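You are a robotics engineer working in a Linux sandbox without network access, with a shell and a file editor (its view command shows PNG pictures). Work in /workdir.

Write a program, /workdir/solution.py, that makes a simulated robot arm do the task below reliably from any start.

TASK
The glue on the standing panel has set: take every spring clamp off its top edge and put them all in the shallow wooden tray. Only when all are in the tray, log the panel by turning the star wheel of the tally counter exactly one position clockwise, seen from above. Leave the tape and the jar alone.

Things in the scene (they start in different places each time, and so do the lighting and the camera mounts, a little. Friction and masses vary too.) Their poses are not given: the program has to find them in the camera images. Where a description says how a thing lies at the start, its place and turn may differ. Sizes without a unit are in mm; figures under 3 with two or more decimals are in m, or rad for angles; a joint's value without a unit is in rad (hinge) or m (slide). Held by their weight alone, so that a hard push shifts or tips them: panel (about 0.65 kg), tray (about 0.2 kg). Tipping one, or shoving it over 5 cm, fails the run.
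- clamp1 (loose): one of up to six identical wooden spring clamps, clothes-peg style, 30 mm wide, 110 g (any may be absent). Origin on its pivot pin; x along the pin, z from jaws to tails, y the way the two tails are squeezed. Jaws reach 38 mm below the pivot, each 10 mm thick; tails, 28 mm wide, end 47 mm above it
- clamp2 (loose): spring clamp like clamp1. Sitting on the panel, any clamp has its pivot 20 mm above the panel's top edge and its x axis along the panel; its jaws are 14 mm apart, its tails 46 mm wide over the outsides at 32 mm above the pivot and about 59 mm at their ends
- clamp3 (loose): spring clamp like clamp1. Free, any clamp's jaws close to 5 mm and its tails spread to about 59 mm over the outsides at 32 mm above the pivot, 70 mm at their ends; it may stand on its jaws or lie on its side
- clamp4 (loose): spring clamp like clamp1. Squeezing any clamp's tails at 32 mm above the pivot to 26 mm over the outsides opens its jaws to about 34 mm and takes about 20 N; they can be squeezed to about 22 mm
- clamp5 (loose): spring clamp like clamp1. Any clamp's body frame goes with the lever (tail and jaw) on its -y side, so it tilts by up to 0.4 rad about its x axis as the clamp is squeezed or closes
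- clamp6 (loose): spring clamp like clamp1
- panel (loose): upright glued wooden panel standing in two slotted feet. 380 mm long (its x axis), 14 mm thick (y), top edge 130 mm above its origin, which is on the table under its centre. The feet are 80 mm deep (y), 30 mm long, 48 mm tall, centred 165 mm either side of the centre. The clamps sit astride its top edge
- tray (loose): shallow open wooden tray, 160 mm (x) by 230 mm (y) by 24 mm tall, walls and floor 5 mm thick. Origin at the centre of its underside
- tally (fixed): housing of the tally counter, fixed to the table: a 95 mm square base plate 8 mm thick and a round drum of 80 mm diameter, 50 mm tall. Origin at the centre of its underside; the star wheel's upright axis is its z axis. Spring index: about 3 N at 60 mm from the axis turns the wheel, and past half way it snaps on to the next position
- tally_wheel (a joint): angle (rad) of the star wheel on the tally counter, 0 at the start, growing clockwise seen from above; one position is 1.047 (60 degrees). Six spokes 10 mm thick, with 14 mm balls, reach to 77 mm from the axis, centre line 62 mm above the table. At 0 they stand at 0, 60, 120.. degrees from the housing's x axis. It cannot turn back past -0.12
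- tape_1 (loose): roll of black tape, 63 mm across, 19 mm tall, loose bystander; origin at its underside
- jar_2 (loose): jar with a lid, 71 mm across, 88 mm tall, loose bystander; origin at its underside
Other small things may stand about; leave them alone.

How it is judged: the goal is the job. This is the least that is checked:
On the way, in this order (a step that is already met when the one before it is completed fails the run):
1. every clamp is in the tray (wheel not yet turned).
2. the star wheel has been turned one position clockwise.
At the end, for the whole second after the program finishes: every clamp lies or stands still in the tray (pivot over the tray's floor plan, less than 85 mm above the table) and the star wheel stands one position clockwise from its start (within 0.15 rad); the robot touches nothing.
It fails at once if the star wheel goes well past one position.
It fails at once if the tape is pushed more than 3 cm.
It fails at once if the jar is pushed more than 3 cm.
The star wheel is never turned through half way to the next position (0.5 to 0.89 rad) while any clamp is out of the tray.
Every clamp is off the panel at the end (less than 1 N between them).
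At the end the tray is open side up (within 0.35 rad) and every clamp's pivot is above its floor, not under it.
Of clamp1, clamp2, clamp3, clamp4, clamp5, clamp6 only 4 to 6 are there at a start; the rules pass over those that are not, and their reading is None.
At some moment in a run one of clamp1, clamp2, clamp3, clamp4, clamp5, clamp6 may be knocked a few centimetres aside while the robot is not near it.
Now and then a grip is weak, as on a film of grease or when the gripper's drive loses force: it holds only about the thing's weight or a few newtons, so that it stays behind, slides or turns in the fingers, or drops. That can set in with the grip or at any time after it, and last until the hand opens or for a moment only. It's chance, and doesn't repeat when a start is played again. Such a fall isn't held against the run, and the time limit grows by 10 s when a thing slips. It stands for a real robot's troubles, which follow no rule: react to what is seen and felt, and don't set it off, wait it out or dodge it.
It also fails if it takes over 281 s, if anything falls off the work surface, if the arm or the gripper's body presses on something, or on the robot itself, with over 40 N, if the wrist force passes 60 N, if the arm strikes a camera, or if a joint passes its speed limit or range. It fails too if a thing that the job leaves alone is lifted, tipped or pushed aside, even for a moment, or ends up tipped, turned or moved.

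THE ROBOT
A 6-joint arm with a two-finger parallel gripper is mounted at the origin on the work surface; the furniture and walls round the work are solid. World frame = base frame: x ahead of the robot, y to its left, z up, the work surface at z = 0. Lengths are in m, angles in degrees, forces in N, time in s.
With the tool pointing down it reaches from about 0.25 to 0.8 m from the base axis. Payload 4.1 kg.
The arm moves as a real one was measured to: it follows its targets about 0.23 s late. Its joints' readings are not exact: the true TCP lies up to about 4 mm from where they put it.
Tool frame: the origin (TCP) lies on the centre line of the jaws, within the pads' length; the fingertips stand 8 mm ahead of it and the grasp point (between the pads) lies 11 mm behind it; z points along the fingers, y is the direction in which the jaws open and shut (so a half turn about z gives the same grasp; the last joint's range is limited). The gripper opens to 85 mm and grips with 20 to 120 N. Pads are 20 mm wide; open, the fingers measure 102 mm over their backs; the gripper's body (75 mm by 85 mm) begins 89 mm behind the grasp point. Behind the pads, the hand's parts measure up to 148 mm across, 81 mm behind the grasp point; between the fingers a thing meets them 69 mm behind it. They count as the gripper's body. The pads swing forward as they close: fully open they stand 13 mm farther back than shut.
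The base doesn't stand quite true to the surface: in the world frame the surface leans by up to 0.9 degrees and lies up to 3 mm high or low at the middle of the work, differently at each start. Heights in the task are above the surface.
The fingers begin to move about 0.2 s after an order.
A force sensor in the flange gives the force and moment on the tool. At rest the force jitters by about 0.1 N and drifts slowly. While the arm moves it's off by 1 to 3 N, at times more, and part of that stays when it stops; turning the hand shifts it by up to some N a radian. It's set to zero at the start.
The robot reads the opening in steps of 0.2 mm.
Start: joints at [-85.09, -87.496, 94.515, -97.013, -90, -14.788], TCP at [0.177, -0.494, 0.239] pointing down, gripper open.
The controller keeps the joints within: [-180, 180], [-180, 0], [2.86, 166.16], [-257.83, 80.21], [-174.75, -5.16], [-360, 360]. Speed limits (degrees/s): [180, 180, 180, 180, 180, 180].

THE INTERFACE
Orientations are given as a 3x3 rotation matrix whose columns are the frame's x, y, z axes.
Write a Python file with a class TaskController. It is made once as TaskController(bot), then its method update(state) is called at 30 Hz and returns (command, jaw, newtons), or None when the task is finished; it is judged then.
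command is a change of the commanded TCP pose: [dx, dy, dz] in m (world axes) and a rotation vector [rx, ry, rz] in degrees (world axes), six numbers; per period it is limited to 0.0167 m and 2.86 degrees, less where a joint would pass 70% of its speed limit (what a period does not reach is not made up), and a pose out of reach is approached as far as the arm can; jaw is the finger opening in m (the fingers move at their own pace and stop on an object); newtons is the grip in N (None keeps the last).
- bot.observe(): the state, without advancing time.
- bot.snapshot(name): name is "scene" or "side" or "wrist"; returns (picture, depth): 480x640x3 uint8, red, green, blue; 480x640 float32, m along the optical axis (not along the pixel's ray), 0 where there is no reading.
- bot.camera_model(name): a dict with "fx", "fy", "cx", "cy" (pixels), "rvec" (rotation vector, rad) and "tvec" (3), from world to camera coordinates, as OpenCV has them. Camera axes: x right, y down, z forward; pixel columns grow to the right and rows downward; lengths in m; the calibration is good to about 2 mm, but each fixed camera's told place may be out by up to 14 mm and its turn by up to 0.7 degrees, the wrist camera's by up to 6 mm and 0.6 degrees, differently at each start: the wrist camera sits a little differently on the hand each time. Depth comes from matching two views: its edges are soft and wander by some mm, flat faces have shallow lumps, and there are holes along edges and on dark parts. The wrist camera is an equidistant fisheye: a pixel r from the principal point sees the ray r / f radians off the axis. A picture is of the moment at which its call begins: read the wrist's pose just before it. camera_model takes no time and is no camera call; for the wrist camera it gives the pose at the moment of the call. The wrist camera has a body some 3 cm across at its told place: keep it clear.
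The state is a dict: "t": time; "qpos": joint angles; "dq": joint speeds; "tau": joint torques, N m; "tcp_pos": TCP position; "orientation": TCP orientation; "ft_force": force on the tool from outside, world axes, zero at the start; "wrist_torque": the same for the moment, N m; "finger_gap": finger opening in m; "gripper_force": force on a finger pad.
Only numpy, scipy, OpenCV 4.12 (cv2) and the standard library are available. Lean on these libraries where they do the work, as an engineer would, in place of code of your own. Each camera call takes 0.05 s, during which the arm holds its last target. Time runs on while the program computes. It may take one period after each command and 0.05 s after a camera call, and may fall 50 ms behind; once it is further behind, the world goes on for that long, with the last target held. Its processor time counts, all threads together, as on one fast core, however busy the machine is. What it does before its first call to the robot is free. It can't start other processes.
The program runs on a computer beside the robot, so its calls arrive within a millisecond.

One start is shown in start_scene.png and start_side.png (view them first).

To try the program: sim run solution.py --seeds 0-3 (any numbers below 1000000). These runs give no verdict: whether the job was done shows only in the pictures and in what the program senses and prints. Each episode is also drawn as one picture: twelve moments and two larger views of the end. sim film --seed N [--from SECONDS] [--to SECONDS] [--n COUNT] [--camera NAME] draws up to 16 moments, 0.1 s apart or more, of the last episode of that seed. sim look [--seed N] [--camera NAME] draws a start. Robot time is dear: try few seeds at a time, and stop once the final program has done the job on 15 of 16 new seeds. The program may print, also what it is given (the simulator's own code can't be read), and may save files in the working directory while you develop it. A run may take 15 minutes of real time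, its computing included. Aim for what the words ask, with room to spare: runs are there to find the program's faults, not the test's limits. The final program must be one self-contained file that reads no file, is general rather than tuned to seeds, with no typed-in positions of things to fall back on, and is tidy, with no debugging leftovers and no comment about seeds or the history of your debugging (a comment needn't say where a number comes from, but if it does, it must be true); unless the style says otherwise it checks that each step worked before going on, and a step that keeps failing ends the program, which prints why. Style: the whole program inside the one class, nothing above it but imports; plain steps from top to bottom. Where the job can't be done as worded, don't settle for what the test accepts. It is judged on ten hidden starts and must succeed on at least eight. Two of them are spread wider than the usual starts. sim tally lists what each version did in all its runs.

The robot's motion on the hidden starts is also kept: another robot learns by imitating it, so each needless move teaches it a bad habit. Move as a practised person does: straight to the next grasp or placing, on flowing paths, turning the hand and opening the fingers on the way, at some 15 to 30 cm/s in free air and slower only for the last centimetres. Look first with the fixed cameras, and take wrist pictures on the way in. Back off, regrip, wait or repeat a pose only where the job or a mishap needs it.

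View /workdir/start_scene.png

View /workdir/start_side.png

```bash
cd /workdir; ls -la; sim --help; nproc; python3 -c "import numpy, scipy, cv2; print(numpy.__version__, scipy.__version__, cv2.__version__)"; python3 -c "import matplotlib"
```

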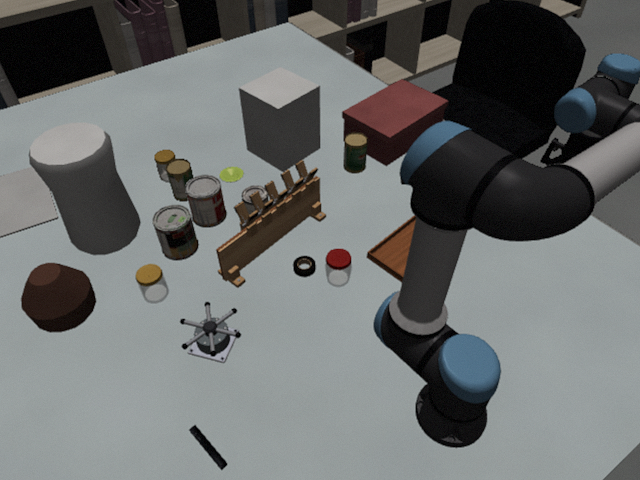

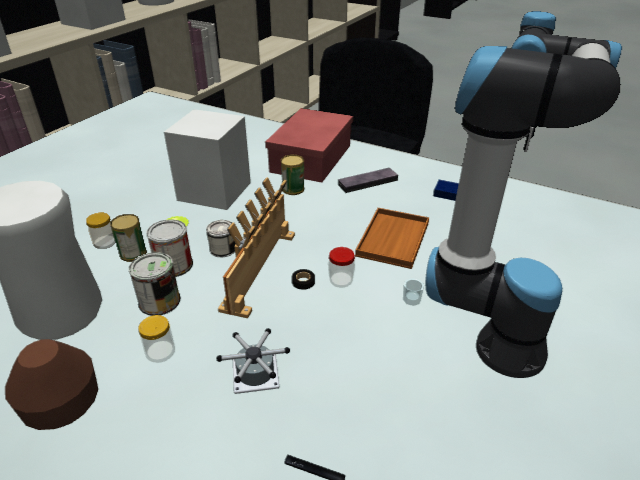

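```text
total 868
drwxr-xr-x  3 agent agent   4096 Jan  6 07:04 .
drwxr-xr-x 23 root  root    4096 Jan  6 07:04 ..
drwxr-xr-x  2 agent agent   4096 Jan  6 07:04 pics
-rw-r--r--  1 agent agent 481811 Jan  1  1970 start_scene.png
-rw-r--r--  1 agent agent 391174 Jan  1  1970 start_side.png
usage: sim [-h] {run,look,film,tally} ...

positional arguments:
  {run,look,film,tally}

options:
  -h, --help            show this help message and exit
4
2.3.5 1.16.1 4.12.0
Traceback (most recent call last):
  File "<string>", line 1, in <module>
    import matplotlib
ModuleNotFoundError: No module named 'matplotlib'
```

```bash
cd /workdir; for c in run look film tally; do sim $c --help; done; sim look --seed 1; ls pics
```

```text
usage: sim run [-h] [--seeds SEEDS] [--film] program

positional arguments:
  program

options:
  -h, --help     show this help message and exit
  --seeds SEEDS
  --film
usage: sim look [-h] [--seed SEED] [--camera CAMERA]

options:
  -h, --help       show this help message and exit
  --seed SEED
  --camera CAMERA
usage: sim film [-h] [--seed SEED] [--from START] [--to STOP] [--n N]
                [--camera CAMERA]

options:
  -h, --help       show this help message and exit
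  --seed SEED
  --from START
  --to STOP
  --n N
  --camera CAMERA
usage: sim tally [-h] [program]

positional arguments:
  program

options:
  -h, --help  show this help message and exit
picture: /workdir/pics/look_1.png
look_1.png
```

```bash
cd /workdir; mkdir -p data; cat > cap.py <<'E'
import numpy as np, pickle, os, time
class TaskController:
    def __init__(s, bot):
        s.bot=bot
    def update(s, st):
        d={'st':st}
        for n in ['scene','side','wrist']:
            m=s.bot.camera_model(n)
            d[n]=(m,[s.bot.snapshot(n) for _ in range(2)])
        k=len(os.listdir('/workdir/data'))
        pickle.dump(d,open('/workdir/data/c%d_%d.pkl'%(time.time()*1000%1e9,os.getpid()),'wb'))
        print(st, {n:d[n][0] for n in ['scene','side','wrist']}, os.getcwd())
        return None
E
time sim run cap.py --seeds 0; ls data pics
```

View /workdir/pics/look_1.png

```text
seed 0: ran (1.6 s)
  peaks (forces smoothed over 0.04 s; joint_speed as a share of its limit): {'wrist_N': 0.02, 'joint_speed': 0.0}
  printed:
    {'t': 0.0, 'qpos': array([-85.09042052, -87.49615571,  94.51534707, -97.01321387,
           -90.00021046, -14.78849906]), 'dq': array([ 0.03594159, -0.02018636, -0.03595663, -0.03669626, -0.04244236,
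           -0.00980411]), 'tau': array([-1.30252337e-01, -2.44648077e+01, -2.29957821e+01, -2.54631785e+00,
            2.71694258e-03,  5.05293544e-03]), 'tcp_pos': array([ 0.17694922, -0.49426697,  0.23915472]), 'orientation': array([[ 3.37063685e-01, -9.41481849e-01, -1.25883808e-05],
           [-9.41481844e-01, -3.37063684e-01,  1.03629654e-04],
           [-1.01808524e-04, -2.30780611e-05, -9.99999995e-01]]), 'ft_force': array([0., 0., 0.]), 'wrist_torque': array([-6.76560274e-05, -9.51941920e-04,  5.75839567e-04]), 'gripper_force': 0.0, 'finger_gap': 0.085376} {'scene': {'fx': 511.07599776914867, 'fy': 511.07599776914867, 'cx': 317.91990858502834, 'cy': 240.0902948049753, 'rvec': array([ 1.19356773, -2.35163861,  0.8943325 ]), 'tvec': array([0.26483042, 0.35422614, 1.11352275])}, 'side': {'fx': 527.9408651375321, 'fy': 527.9408651375321, 'cx': 315.74021684729985, 'cy': 242.5959325431369, 'rvec': array([ 0.64158167, -2.54530794,  1.25757557]), 'tvec': array([0.42369692, 0.22092914, 1.20046072])}, 'wrist': {'fx': 371.64829954431775, 'fy': 371.64829954431775, 'cx': 318.9192280525579, 'cy': 244.5902323000741, 'rvec': array([-0.52731279,  3.03389671,  0.362689  ]), 'tvec': array([-0.02039192,  0.47951616,  0.54632731])}} /workdir
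1 run
data:
c219080513_911.pkl

pics:
look_1.png

real	0m8.002s
user	0m0.033s
sys	0m0.000s
```

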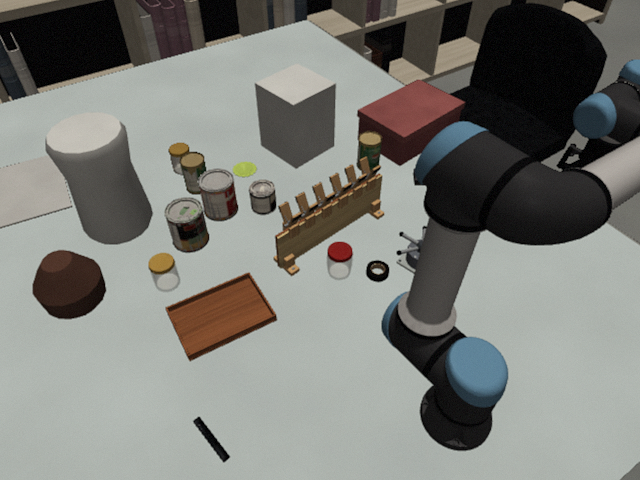

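```bash
cd /workdir; sed -i '/print(st/d' cap.py; mv data/c* data/s0.pkl; for i in 1 2 3 4 5 6 7 8 9 10 11; do sim run cap.py --seeds $i | head -1; mv data/c*.pkl data/s$i.pkl; done
cat > m.py <<'E'
import pickle,cv2,numpy as np
for n in ['scene','side']:
    ims=[pickle.load(open(f'data/s{i}.pkl','rb'))[n][1][0][0][...,::-1] for i in range(12)]
    cv2.imwrite(f'pics/all_{n}.png',np.vstack([np.hstack(ims[r*3:r*3+3]) for r in range(4)]))
d=pickle.load(open('data/s0.pkl','rb'))
rows=[]
for n in ['scene','side','wrist']:
    im,dp=d[n][1][0]
    c=cv2.applyColorMap(np.uint8((dp*1000)%256),cv2.COLORMAP_TURBO); c[dp==0]=0
    rows.append(np.hstack([im[...,::-1],c]))
    R=cv2.Rodrigues(d[n][0]['rvec'])[0]; print(n,-R.T@d[n][0]['tvec'],R.T)
cv2.imwrite('pics/d.png',np.vstack(rows))
st=d['st'];print(st['orientation'].T@(-R.T@d[n][0]['tvec']-st['tcp_pos']),st['orientation'].T@R.T)
E
python3 m.py
```

View /workdir/pics/all_side.png

View /workdir/pics/all_scene.png

View /workdir/pics/d.png

```text
seed 1: ran (1.6 s)
seed 2: ran (1.6 s)
seed 3: ran (1.6 s)
seed 4: ran (1.6 s)
seed 5: ran (1.6 s)
seed 6: ran (1.6 s)
seed 7: ran (1.6 s)
seed 8: ran (1.6 s)
seed 9: ran (1.6 s)
seed 10: ran (1.6 s)
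seed 11: ran (1.6 s)
scene [-0.26289893  0.47621708  1.06754188] [[-0.58114759 -0.58890999  0.56165158]
 [-0.81330291  0.44436967 -0.37559815]
 [-0.02838742 -0.67507082 -0.73720658]]
side [-0.03193753  0.9192621   0.90739842] [[-0.87755798 -0.28149507  0.38813982]
 [-0.47931422  0.53571174 -0.69517682]
 [-0.01224221 -0.7960989  -0.6050427 ]]
wrist [ 0.18162587 -0.56675897  0.41787728] [[-9.41343085e-01 -3.27879172e-01 -7.98025341e-02]
 [-3.37450923e-01  9.14827334e-01  2.21850905e-01]
 [ 2.65248392e-04  2.35767254e-01 -9.71809514e-01]]
[ 0.06980803  0.02002732 -0.17873013] [[ 4.11321360e-04 -9.71833490e-01 -2.35668197e-01]
 [ 9.99999874e-01  3.31776634e-04  3.77181413e-04]
 [-2.88368327e-04 -2.35668322e-01  9.71833504e-01]]
```

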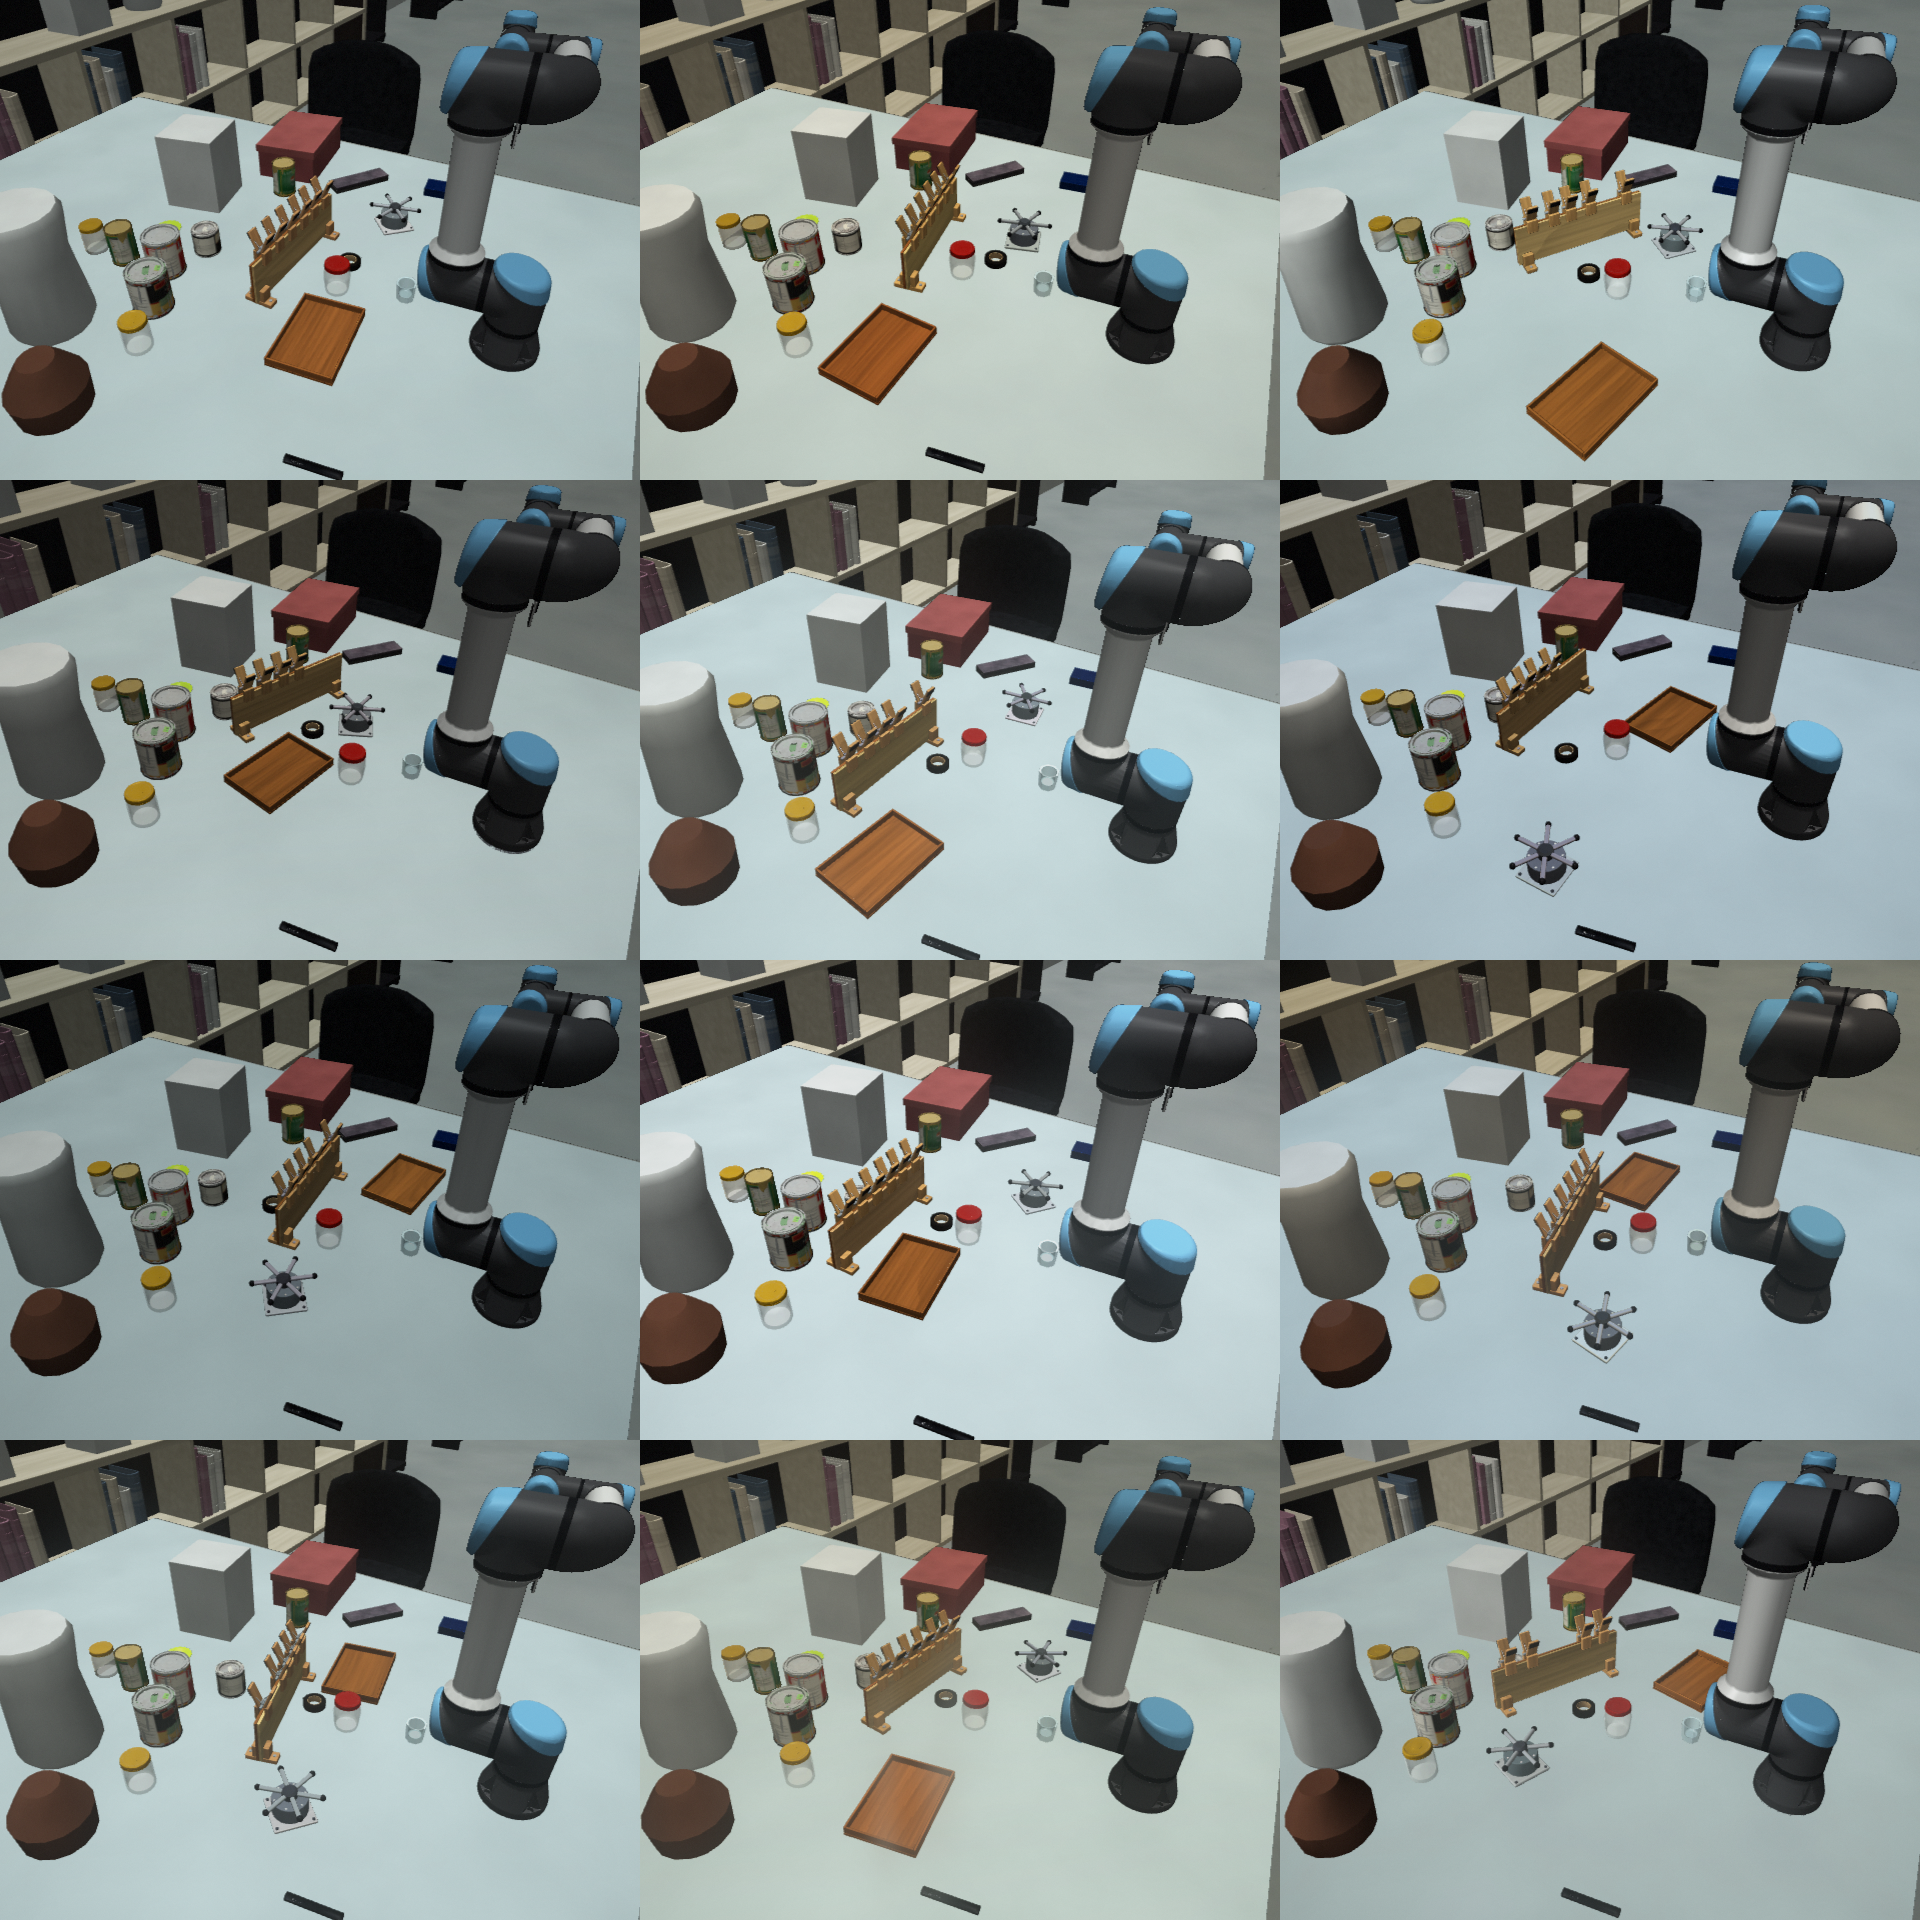

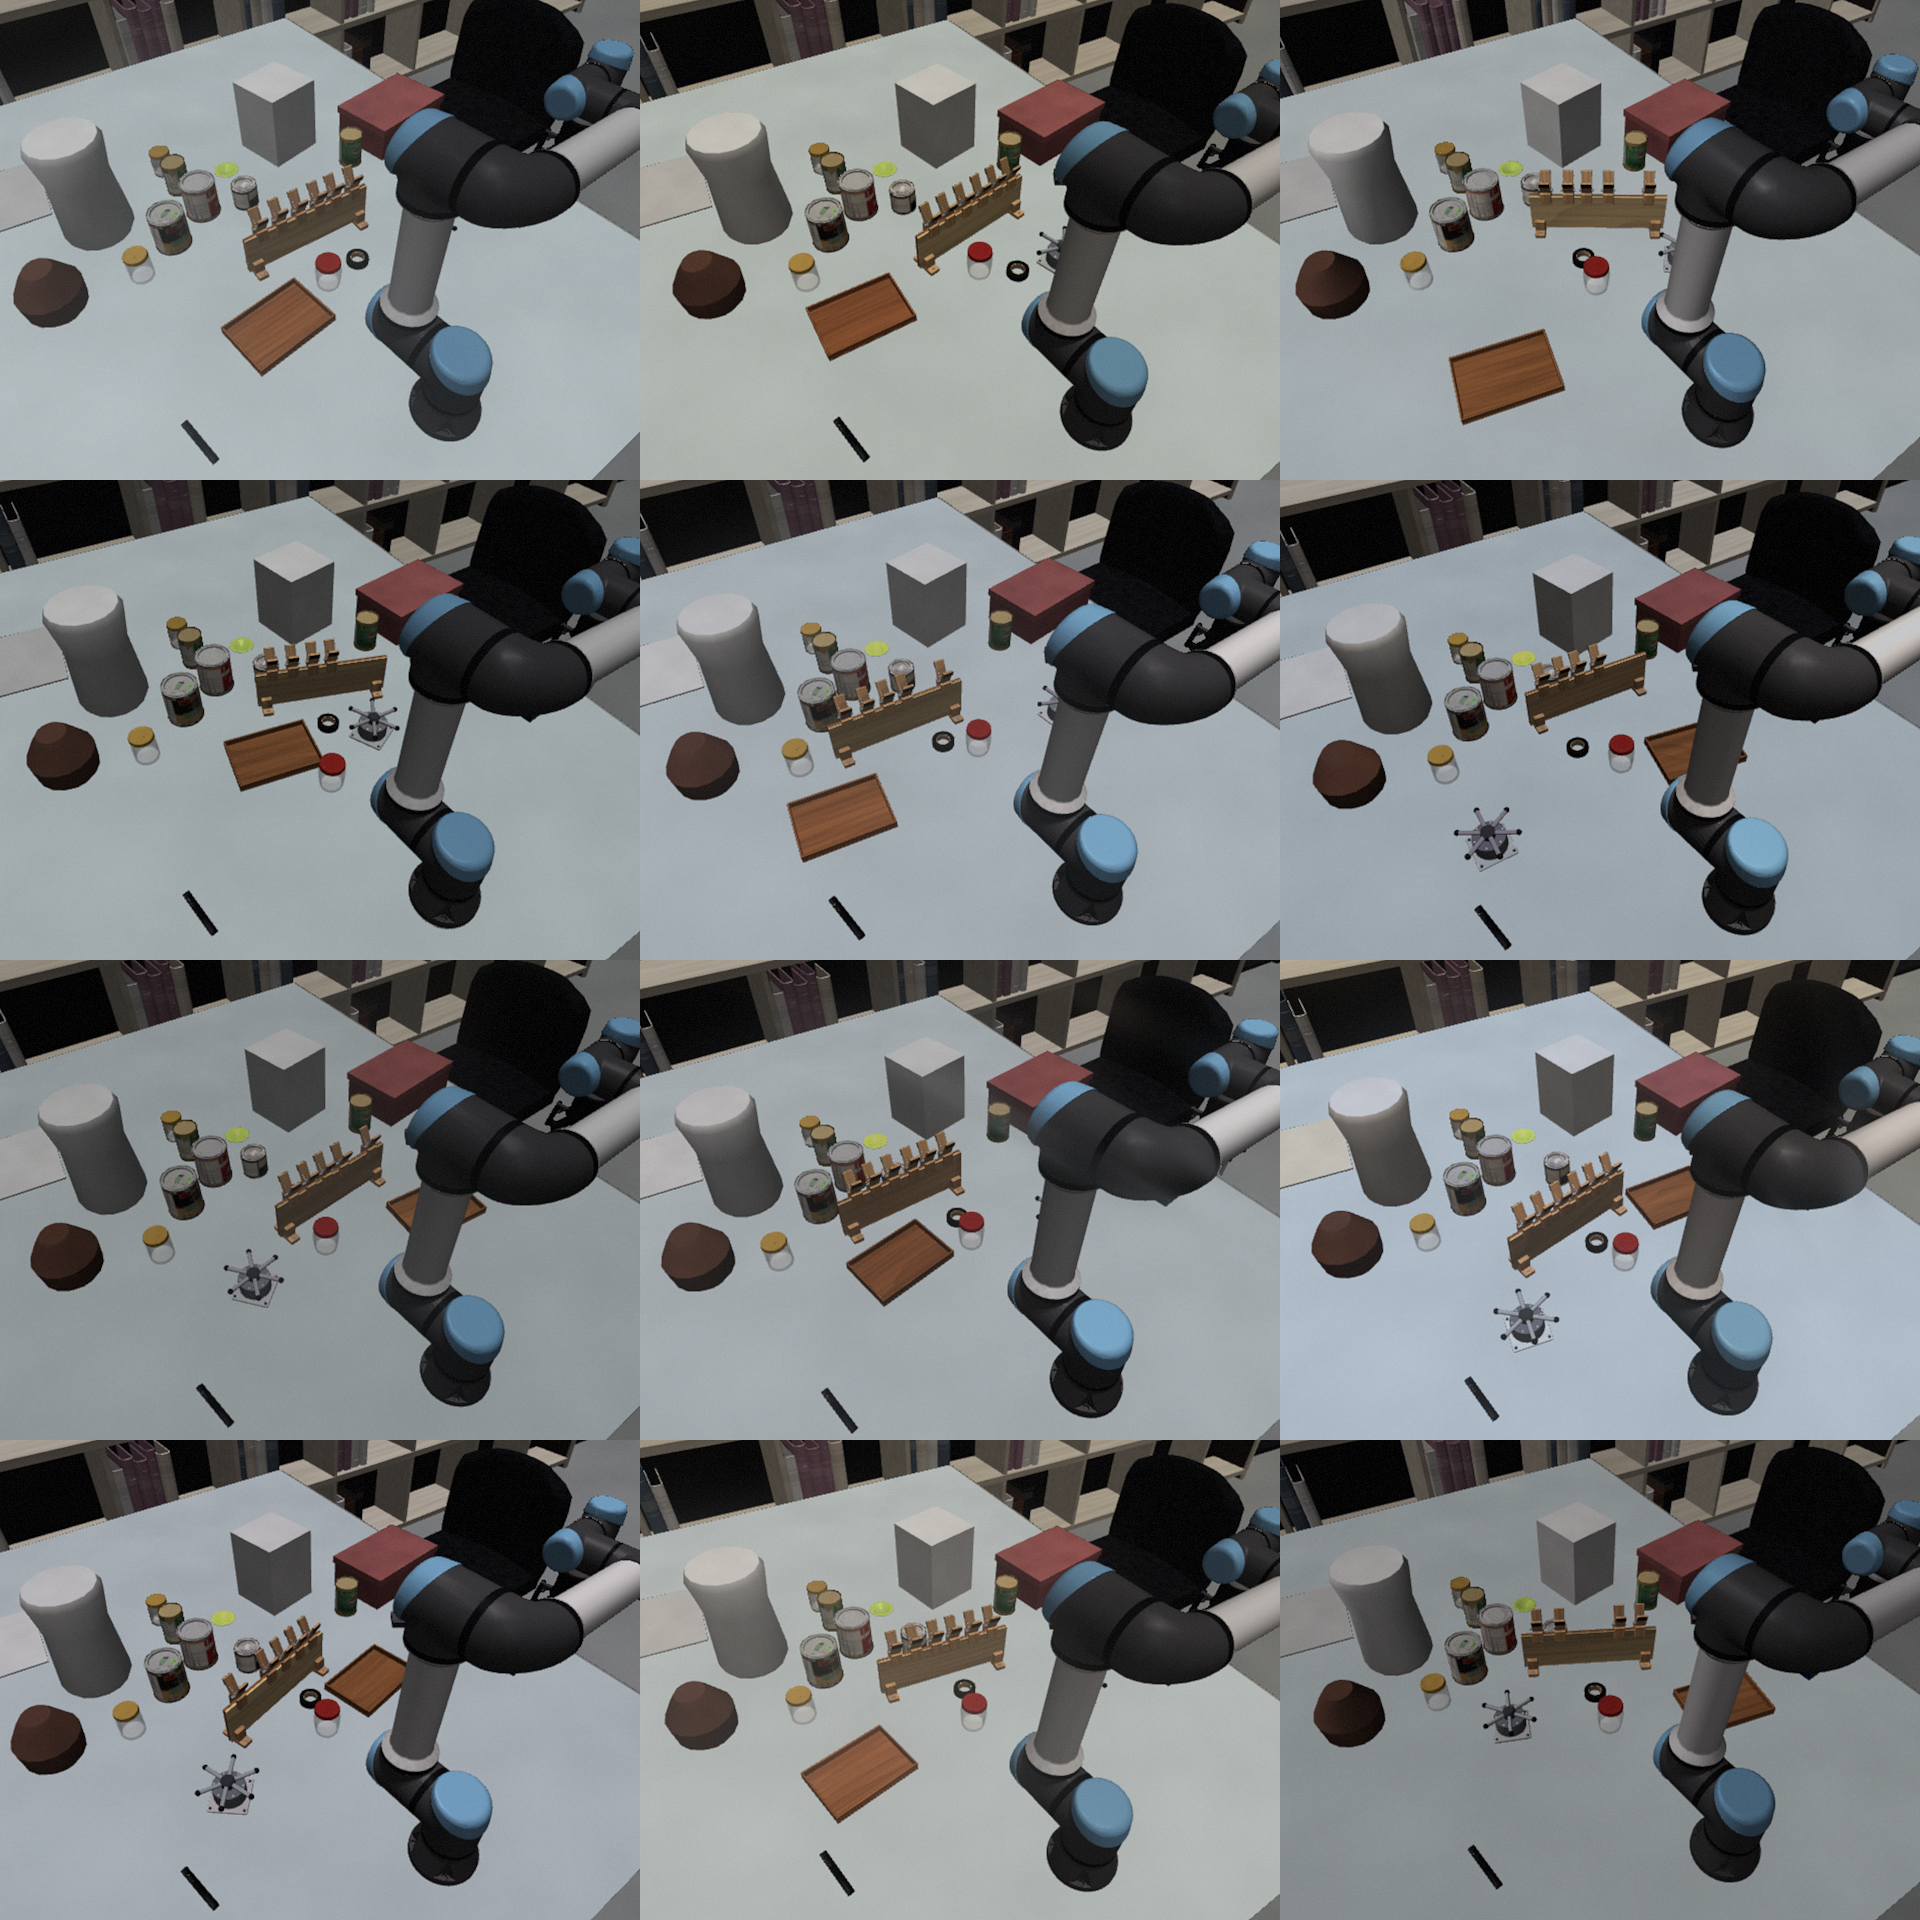

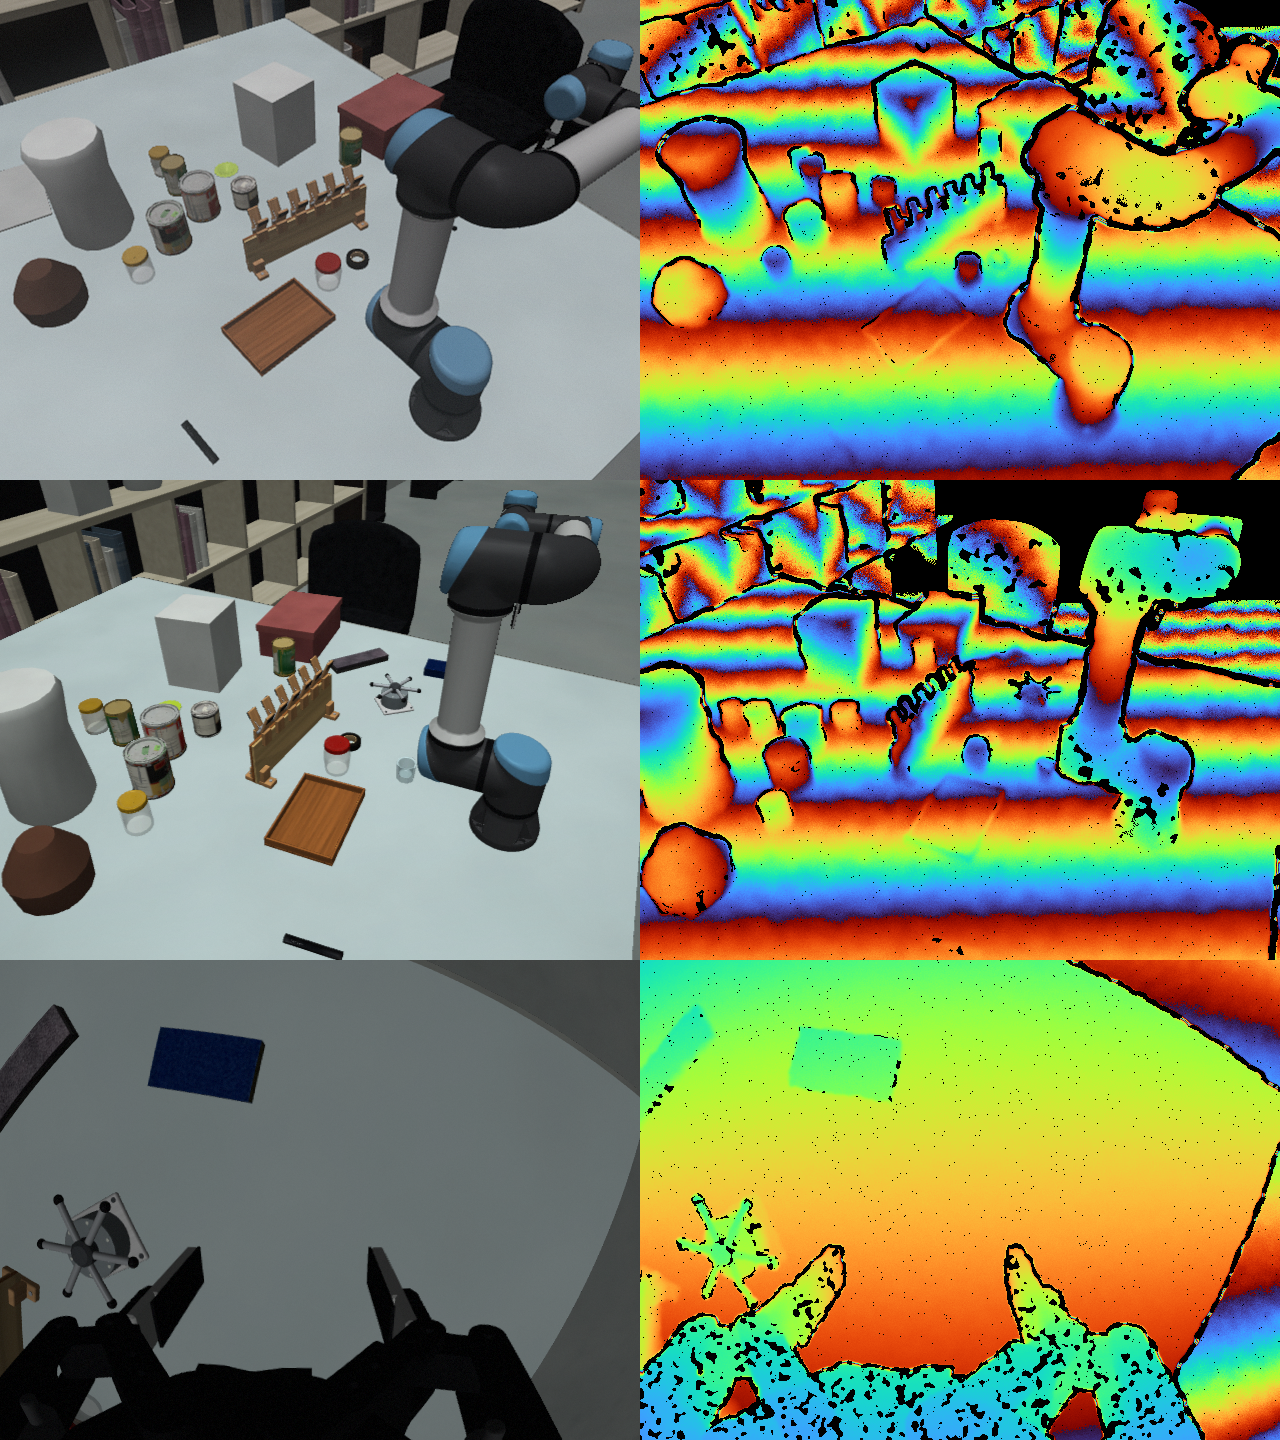

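```bash
cd /workdir; cat > u.py <<'E'
import pickle,cv2,numpy as np
def cloud(m,dp,fish):
    v,u=np.mgrid[:480,:640]
    x=(u-m['cx'])/m['fx'];y=(v-m['cy'])/m['fy']
    if fish:
        r=np.hypot(x,y)+1e-9;k=np.tan(r)/r;x=x*k;y=y*k
    P=np.dstack([x*dp,y*dp,dp])
    R=cv2.Rodrigues(m['rvec'])[0]
    return (P-m['tvec'])@R
def top(P,C,x0,x1,y0,y1,res,zmax=.25):
    ok=(P[:,0]>x0)&(P[:,0]<x1)&(P[:,1]>y0)&(P[:,1]<y1)&(P[:,2]<zmax)
    P=P[ok];C=C[ok];o=np.argsort(P[:,2]);P=P[o];C=C[o]
    i=((x1-P[:,0])/res).astype(int);j=((y1-P[:,1])/res).astype(int)
    H=np.zeros((int((x1-x0)/res)+1,int((y1-y0)/res)+1,3),np.uint8);I=H.copy()
    I[i,j]=C[:,::-1];H[i,j]=cv2.applyColorMap(np.uint8(np.clip(P[:,2]/.21*255,0,255))[:,None],cv2.COLORMAP_TURBO)[:,0]
    return I,H
E
cat > m.py <<'E'
from u import *
rows=[]
for s in [0,3,8,11]:
    d=pickle.load(open(f'data/s{s}.pkl','rb'));r=[]
    for n in ['scene','side']:
        im,dp=d[n][1][0];P=cloud(d[n][0],dp,0)
        r+=top(P[dp>0],im[dp>0],0,.9,-.6,.6,.003)
        Q=P[(dp>0)&(abs(P[...,2])<.02)&(P[...,0]>0.1)&(P[...,0]<.9)&(abs(P[...,1])<.6)]
        for _ in range(3):
            A=np.c_[Q[:,:2]-[.45,0],np.ones(len(Q))];c=np.linalg.lstsq(A,Q[:,2],rcond=None)[0];e=Q[:,2]-A@c;Q=Q[abs(e)<2.5*e.std()]
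        print(s,n,c,e.std(),(d[n][1][1][1]-dp)[300:400,100:200].std())
    rows.append(np.hstack(r))
cv2.imwrite('pics/d.png',np.vstack(rows))
for s in range(12):
    d=pickle.load(open(f'data/s{s}.pkl','rb'));n='wrist';R=cv2.Rodrigues(d[n][0]['rvec'])[0]
    st=d['st'];print(st['orientation'].T@(-R.T@d[n][0]['tvec']-st['tcp_pos']),(st['orientation'].T@R.T)[:,2],d[n][0]['fx'],d[n][0]['cx'],d[n][0]['cy'])
E
python3 m.py
```

View /workdir/pics/d.png

```text
0 scene [-0.00635286  0.0168423  -0.00379366] 0.0037034466618582054 0.11143776
0 side [-0.00567191  0.00626048 -0.01403657] 0.0035319245182811464 0.17494042
3 scene [ 0.02065787 -0.00173851  0.00170832] 0.0032636865610699522 0.1078372
3 side [ 0.01683431 -0.00691435  0.01087785] 0.0029275731274275634 0.15037903
8 scene [-5.72577139e-05 -9.51238484e-03  9.29036485e-03] 0.0032557354089083517 0.10602986
8 side [-0.00854049 -0.006126    0.00571685] 0.003278727584659349 0.20457064
11 scene [ 0.00243051 -0.00994303 -0.0084124 ] 0.0034877944634082144 0.11108216
11 side [ 0.00913046 -0.00530057  0.00095259] 0.0030957069812533274 0.1545668
[ 0.06980803  0.02002732 -0.17873013] [-2.35668197e-01  3.77181413e-04  9.71833504e-01] 371.64829954431775 318.9192280525579 244.5902323000741
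[ 0.06980916  0.0200228  -0.1787304 ] [-2.35668234e-01  3.77441878e-04  9.71833494e-01] 371.64829954431775 318.9192280525579 244.5902323000741
[ 0.06980355  0.02001256 -0.17873163] [-2.35668414e-01  3.77345842e-04  9.71833451e-01] 371.64829954431775 318.9192280525579 244.5902323000741
[ 0.06980938  0.02002782 -0.17873019] [-2.35668227e-01  3.77367169e-04  9.71833496e-01] 371.64829954431775 318.9192280525579 244.5902323000741
[ 0.06981007  0.02002157 -0.17873027] [-2.35668319e-01  3.77266603e-04  9.71833474e-01] 371.64829954431775 318.9192280525579 244.5902323000741
[ 0.06980311  0.02002054 -0.17873137] [-2.35668250e-01  3.74433165e-04  9.71833492e-01] 371.64829954431775 318.9192280525579 244.5902323000741
[ 0.06981042  0.02001753 -0.17873009] [-2.35668392e-01  3.80039056e-04  9.71833455e-01] 371.64829954431775 318.9192280525579 244.5902323000741
[ 0.06981549  0.02001493 -0.17872976] [-2.35668167e-01  3.74496484e-04  9.71833512e-01] 371.64829954431775 318.9192280525579 244.5902323000741
[ 0.06980505  0.02001128 -0.17872437] [-2.35679598e-01  3.74262993e-04  9.71830740e-01] 371.64829954431775 318.9192280525579 244.5902323000741
[ 0.06979749  0.02001737 -0.17872825] [-2.35668281e-01  3.77412063e-04  9.71833483e-01] 371.64829954431775 318.9192280525579 244.5902323000741
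[ 0.06980437  0.02002863 -0.17873084] [-2.35668272e-01  3.74446647e-04  9.71833487e-01] 371.64829954431775 318.9192280525579 244.5902323000741
[ 0.06980399  0.02000347 -0.17872267] [-2.35690759e-01  3.71498196e-04  9.71828034e-01] 371.64829954431775 318.9192280525579 244.5902323000741
```

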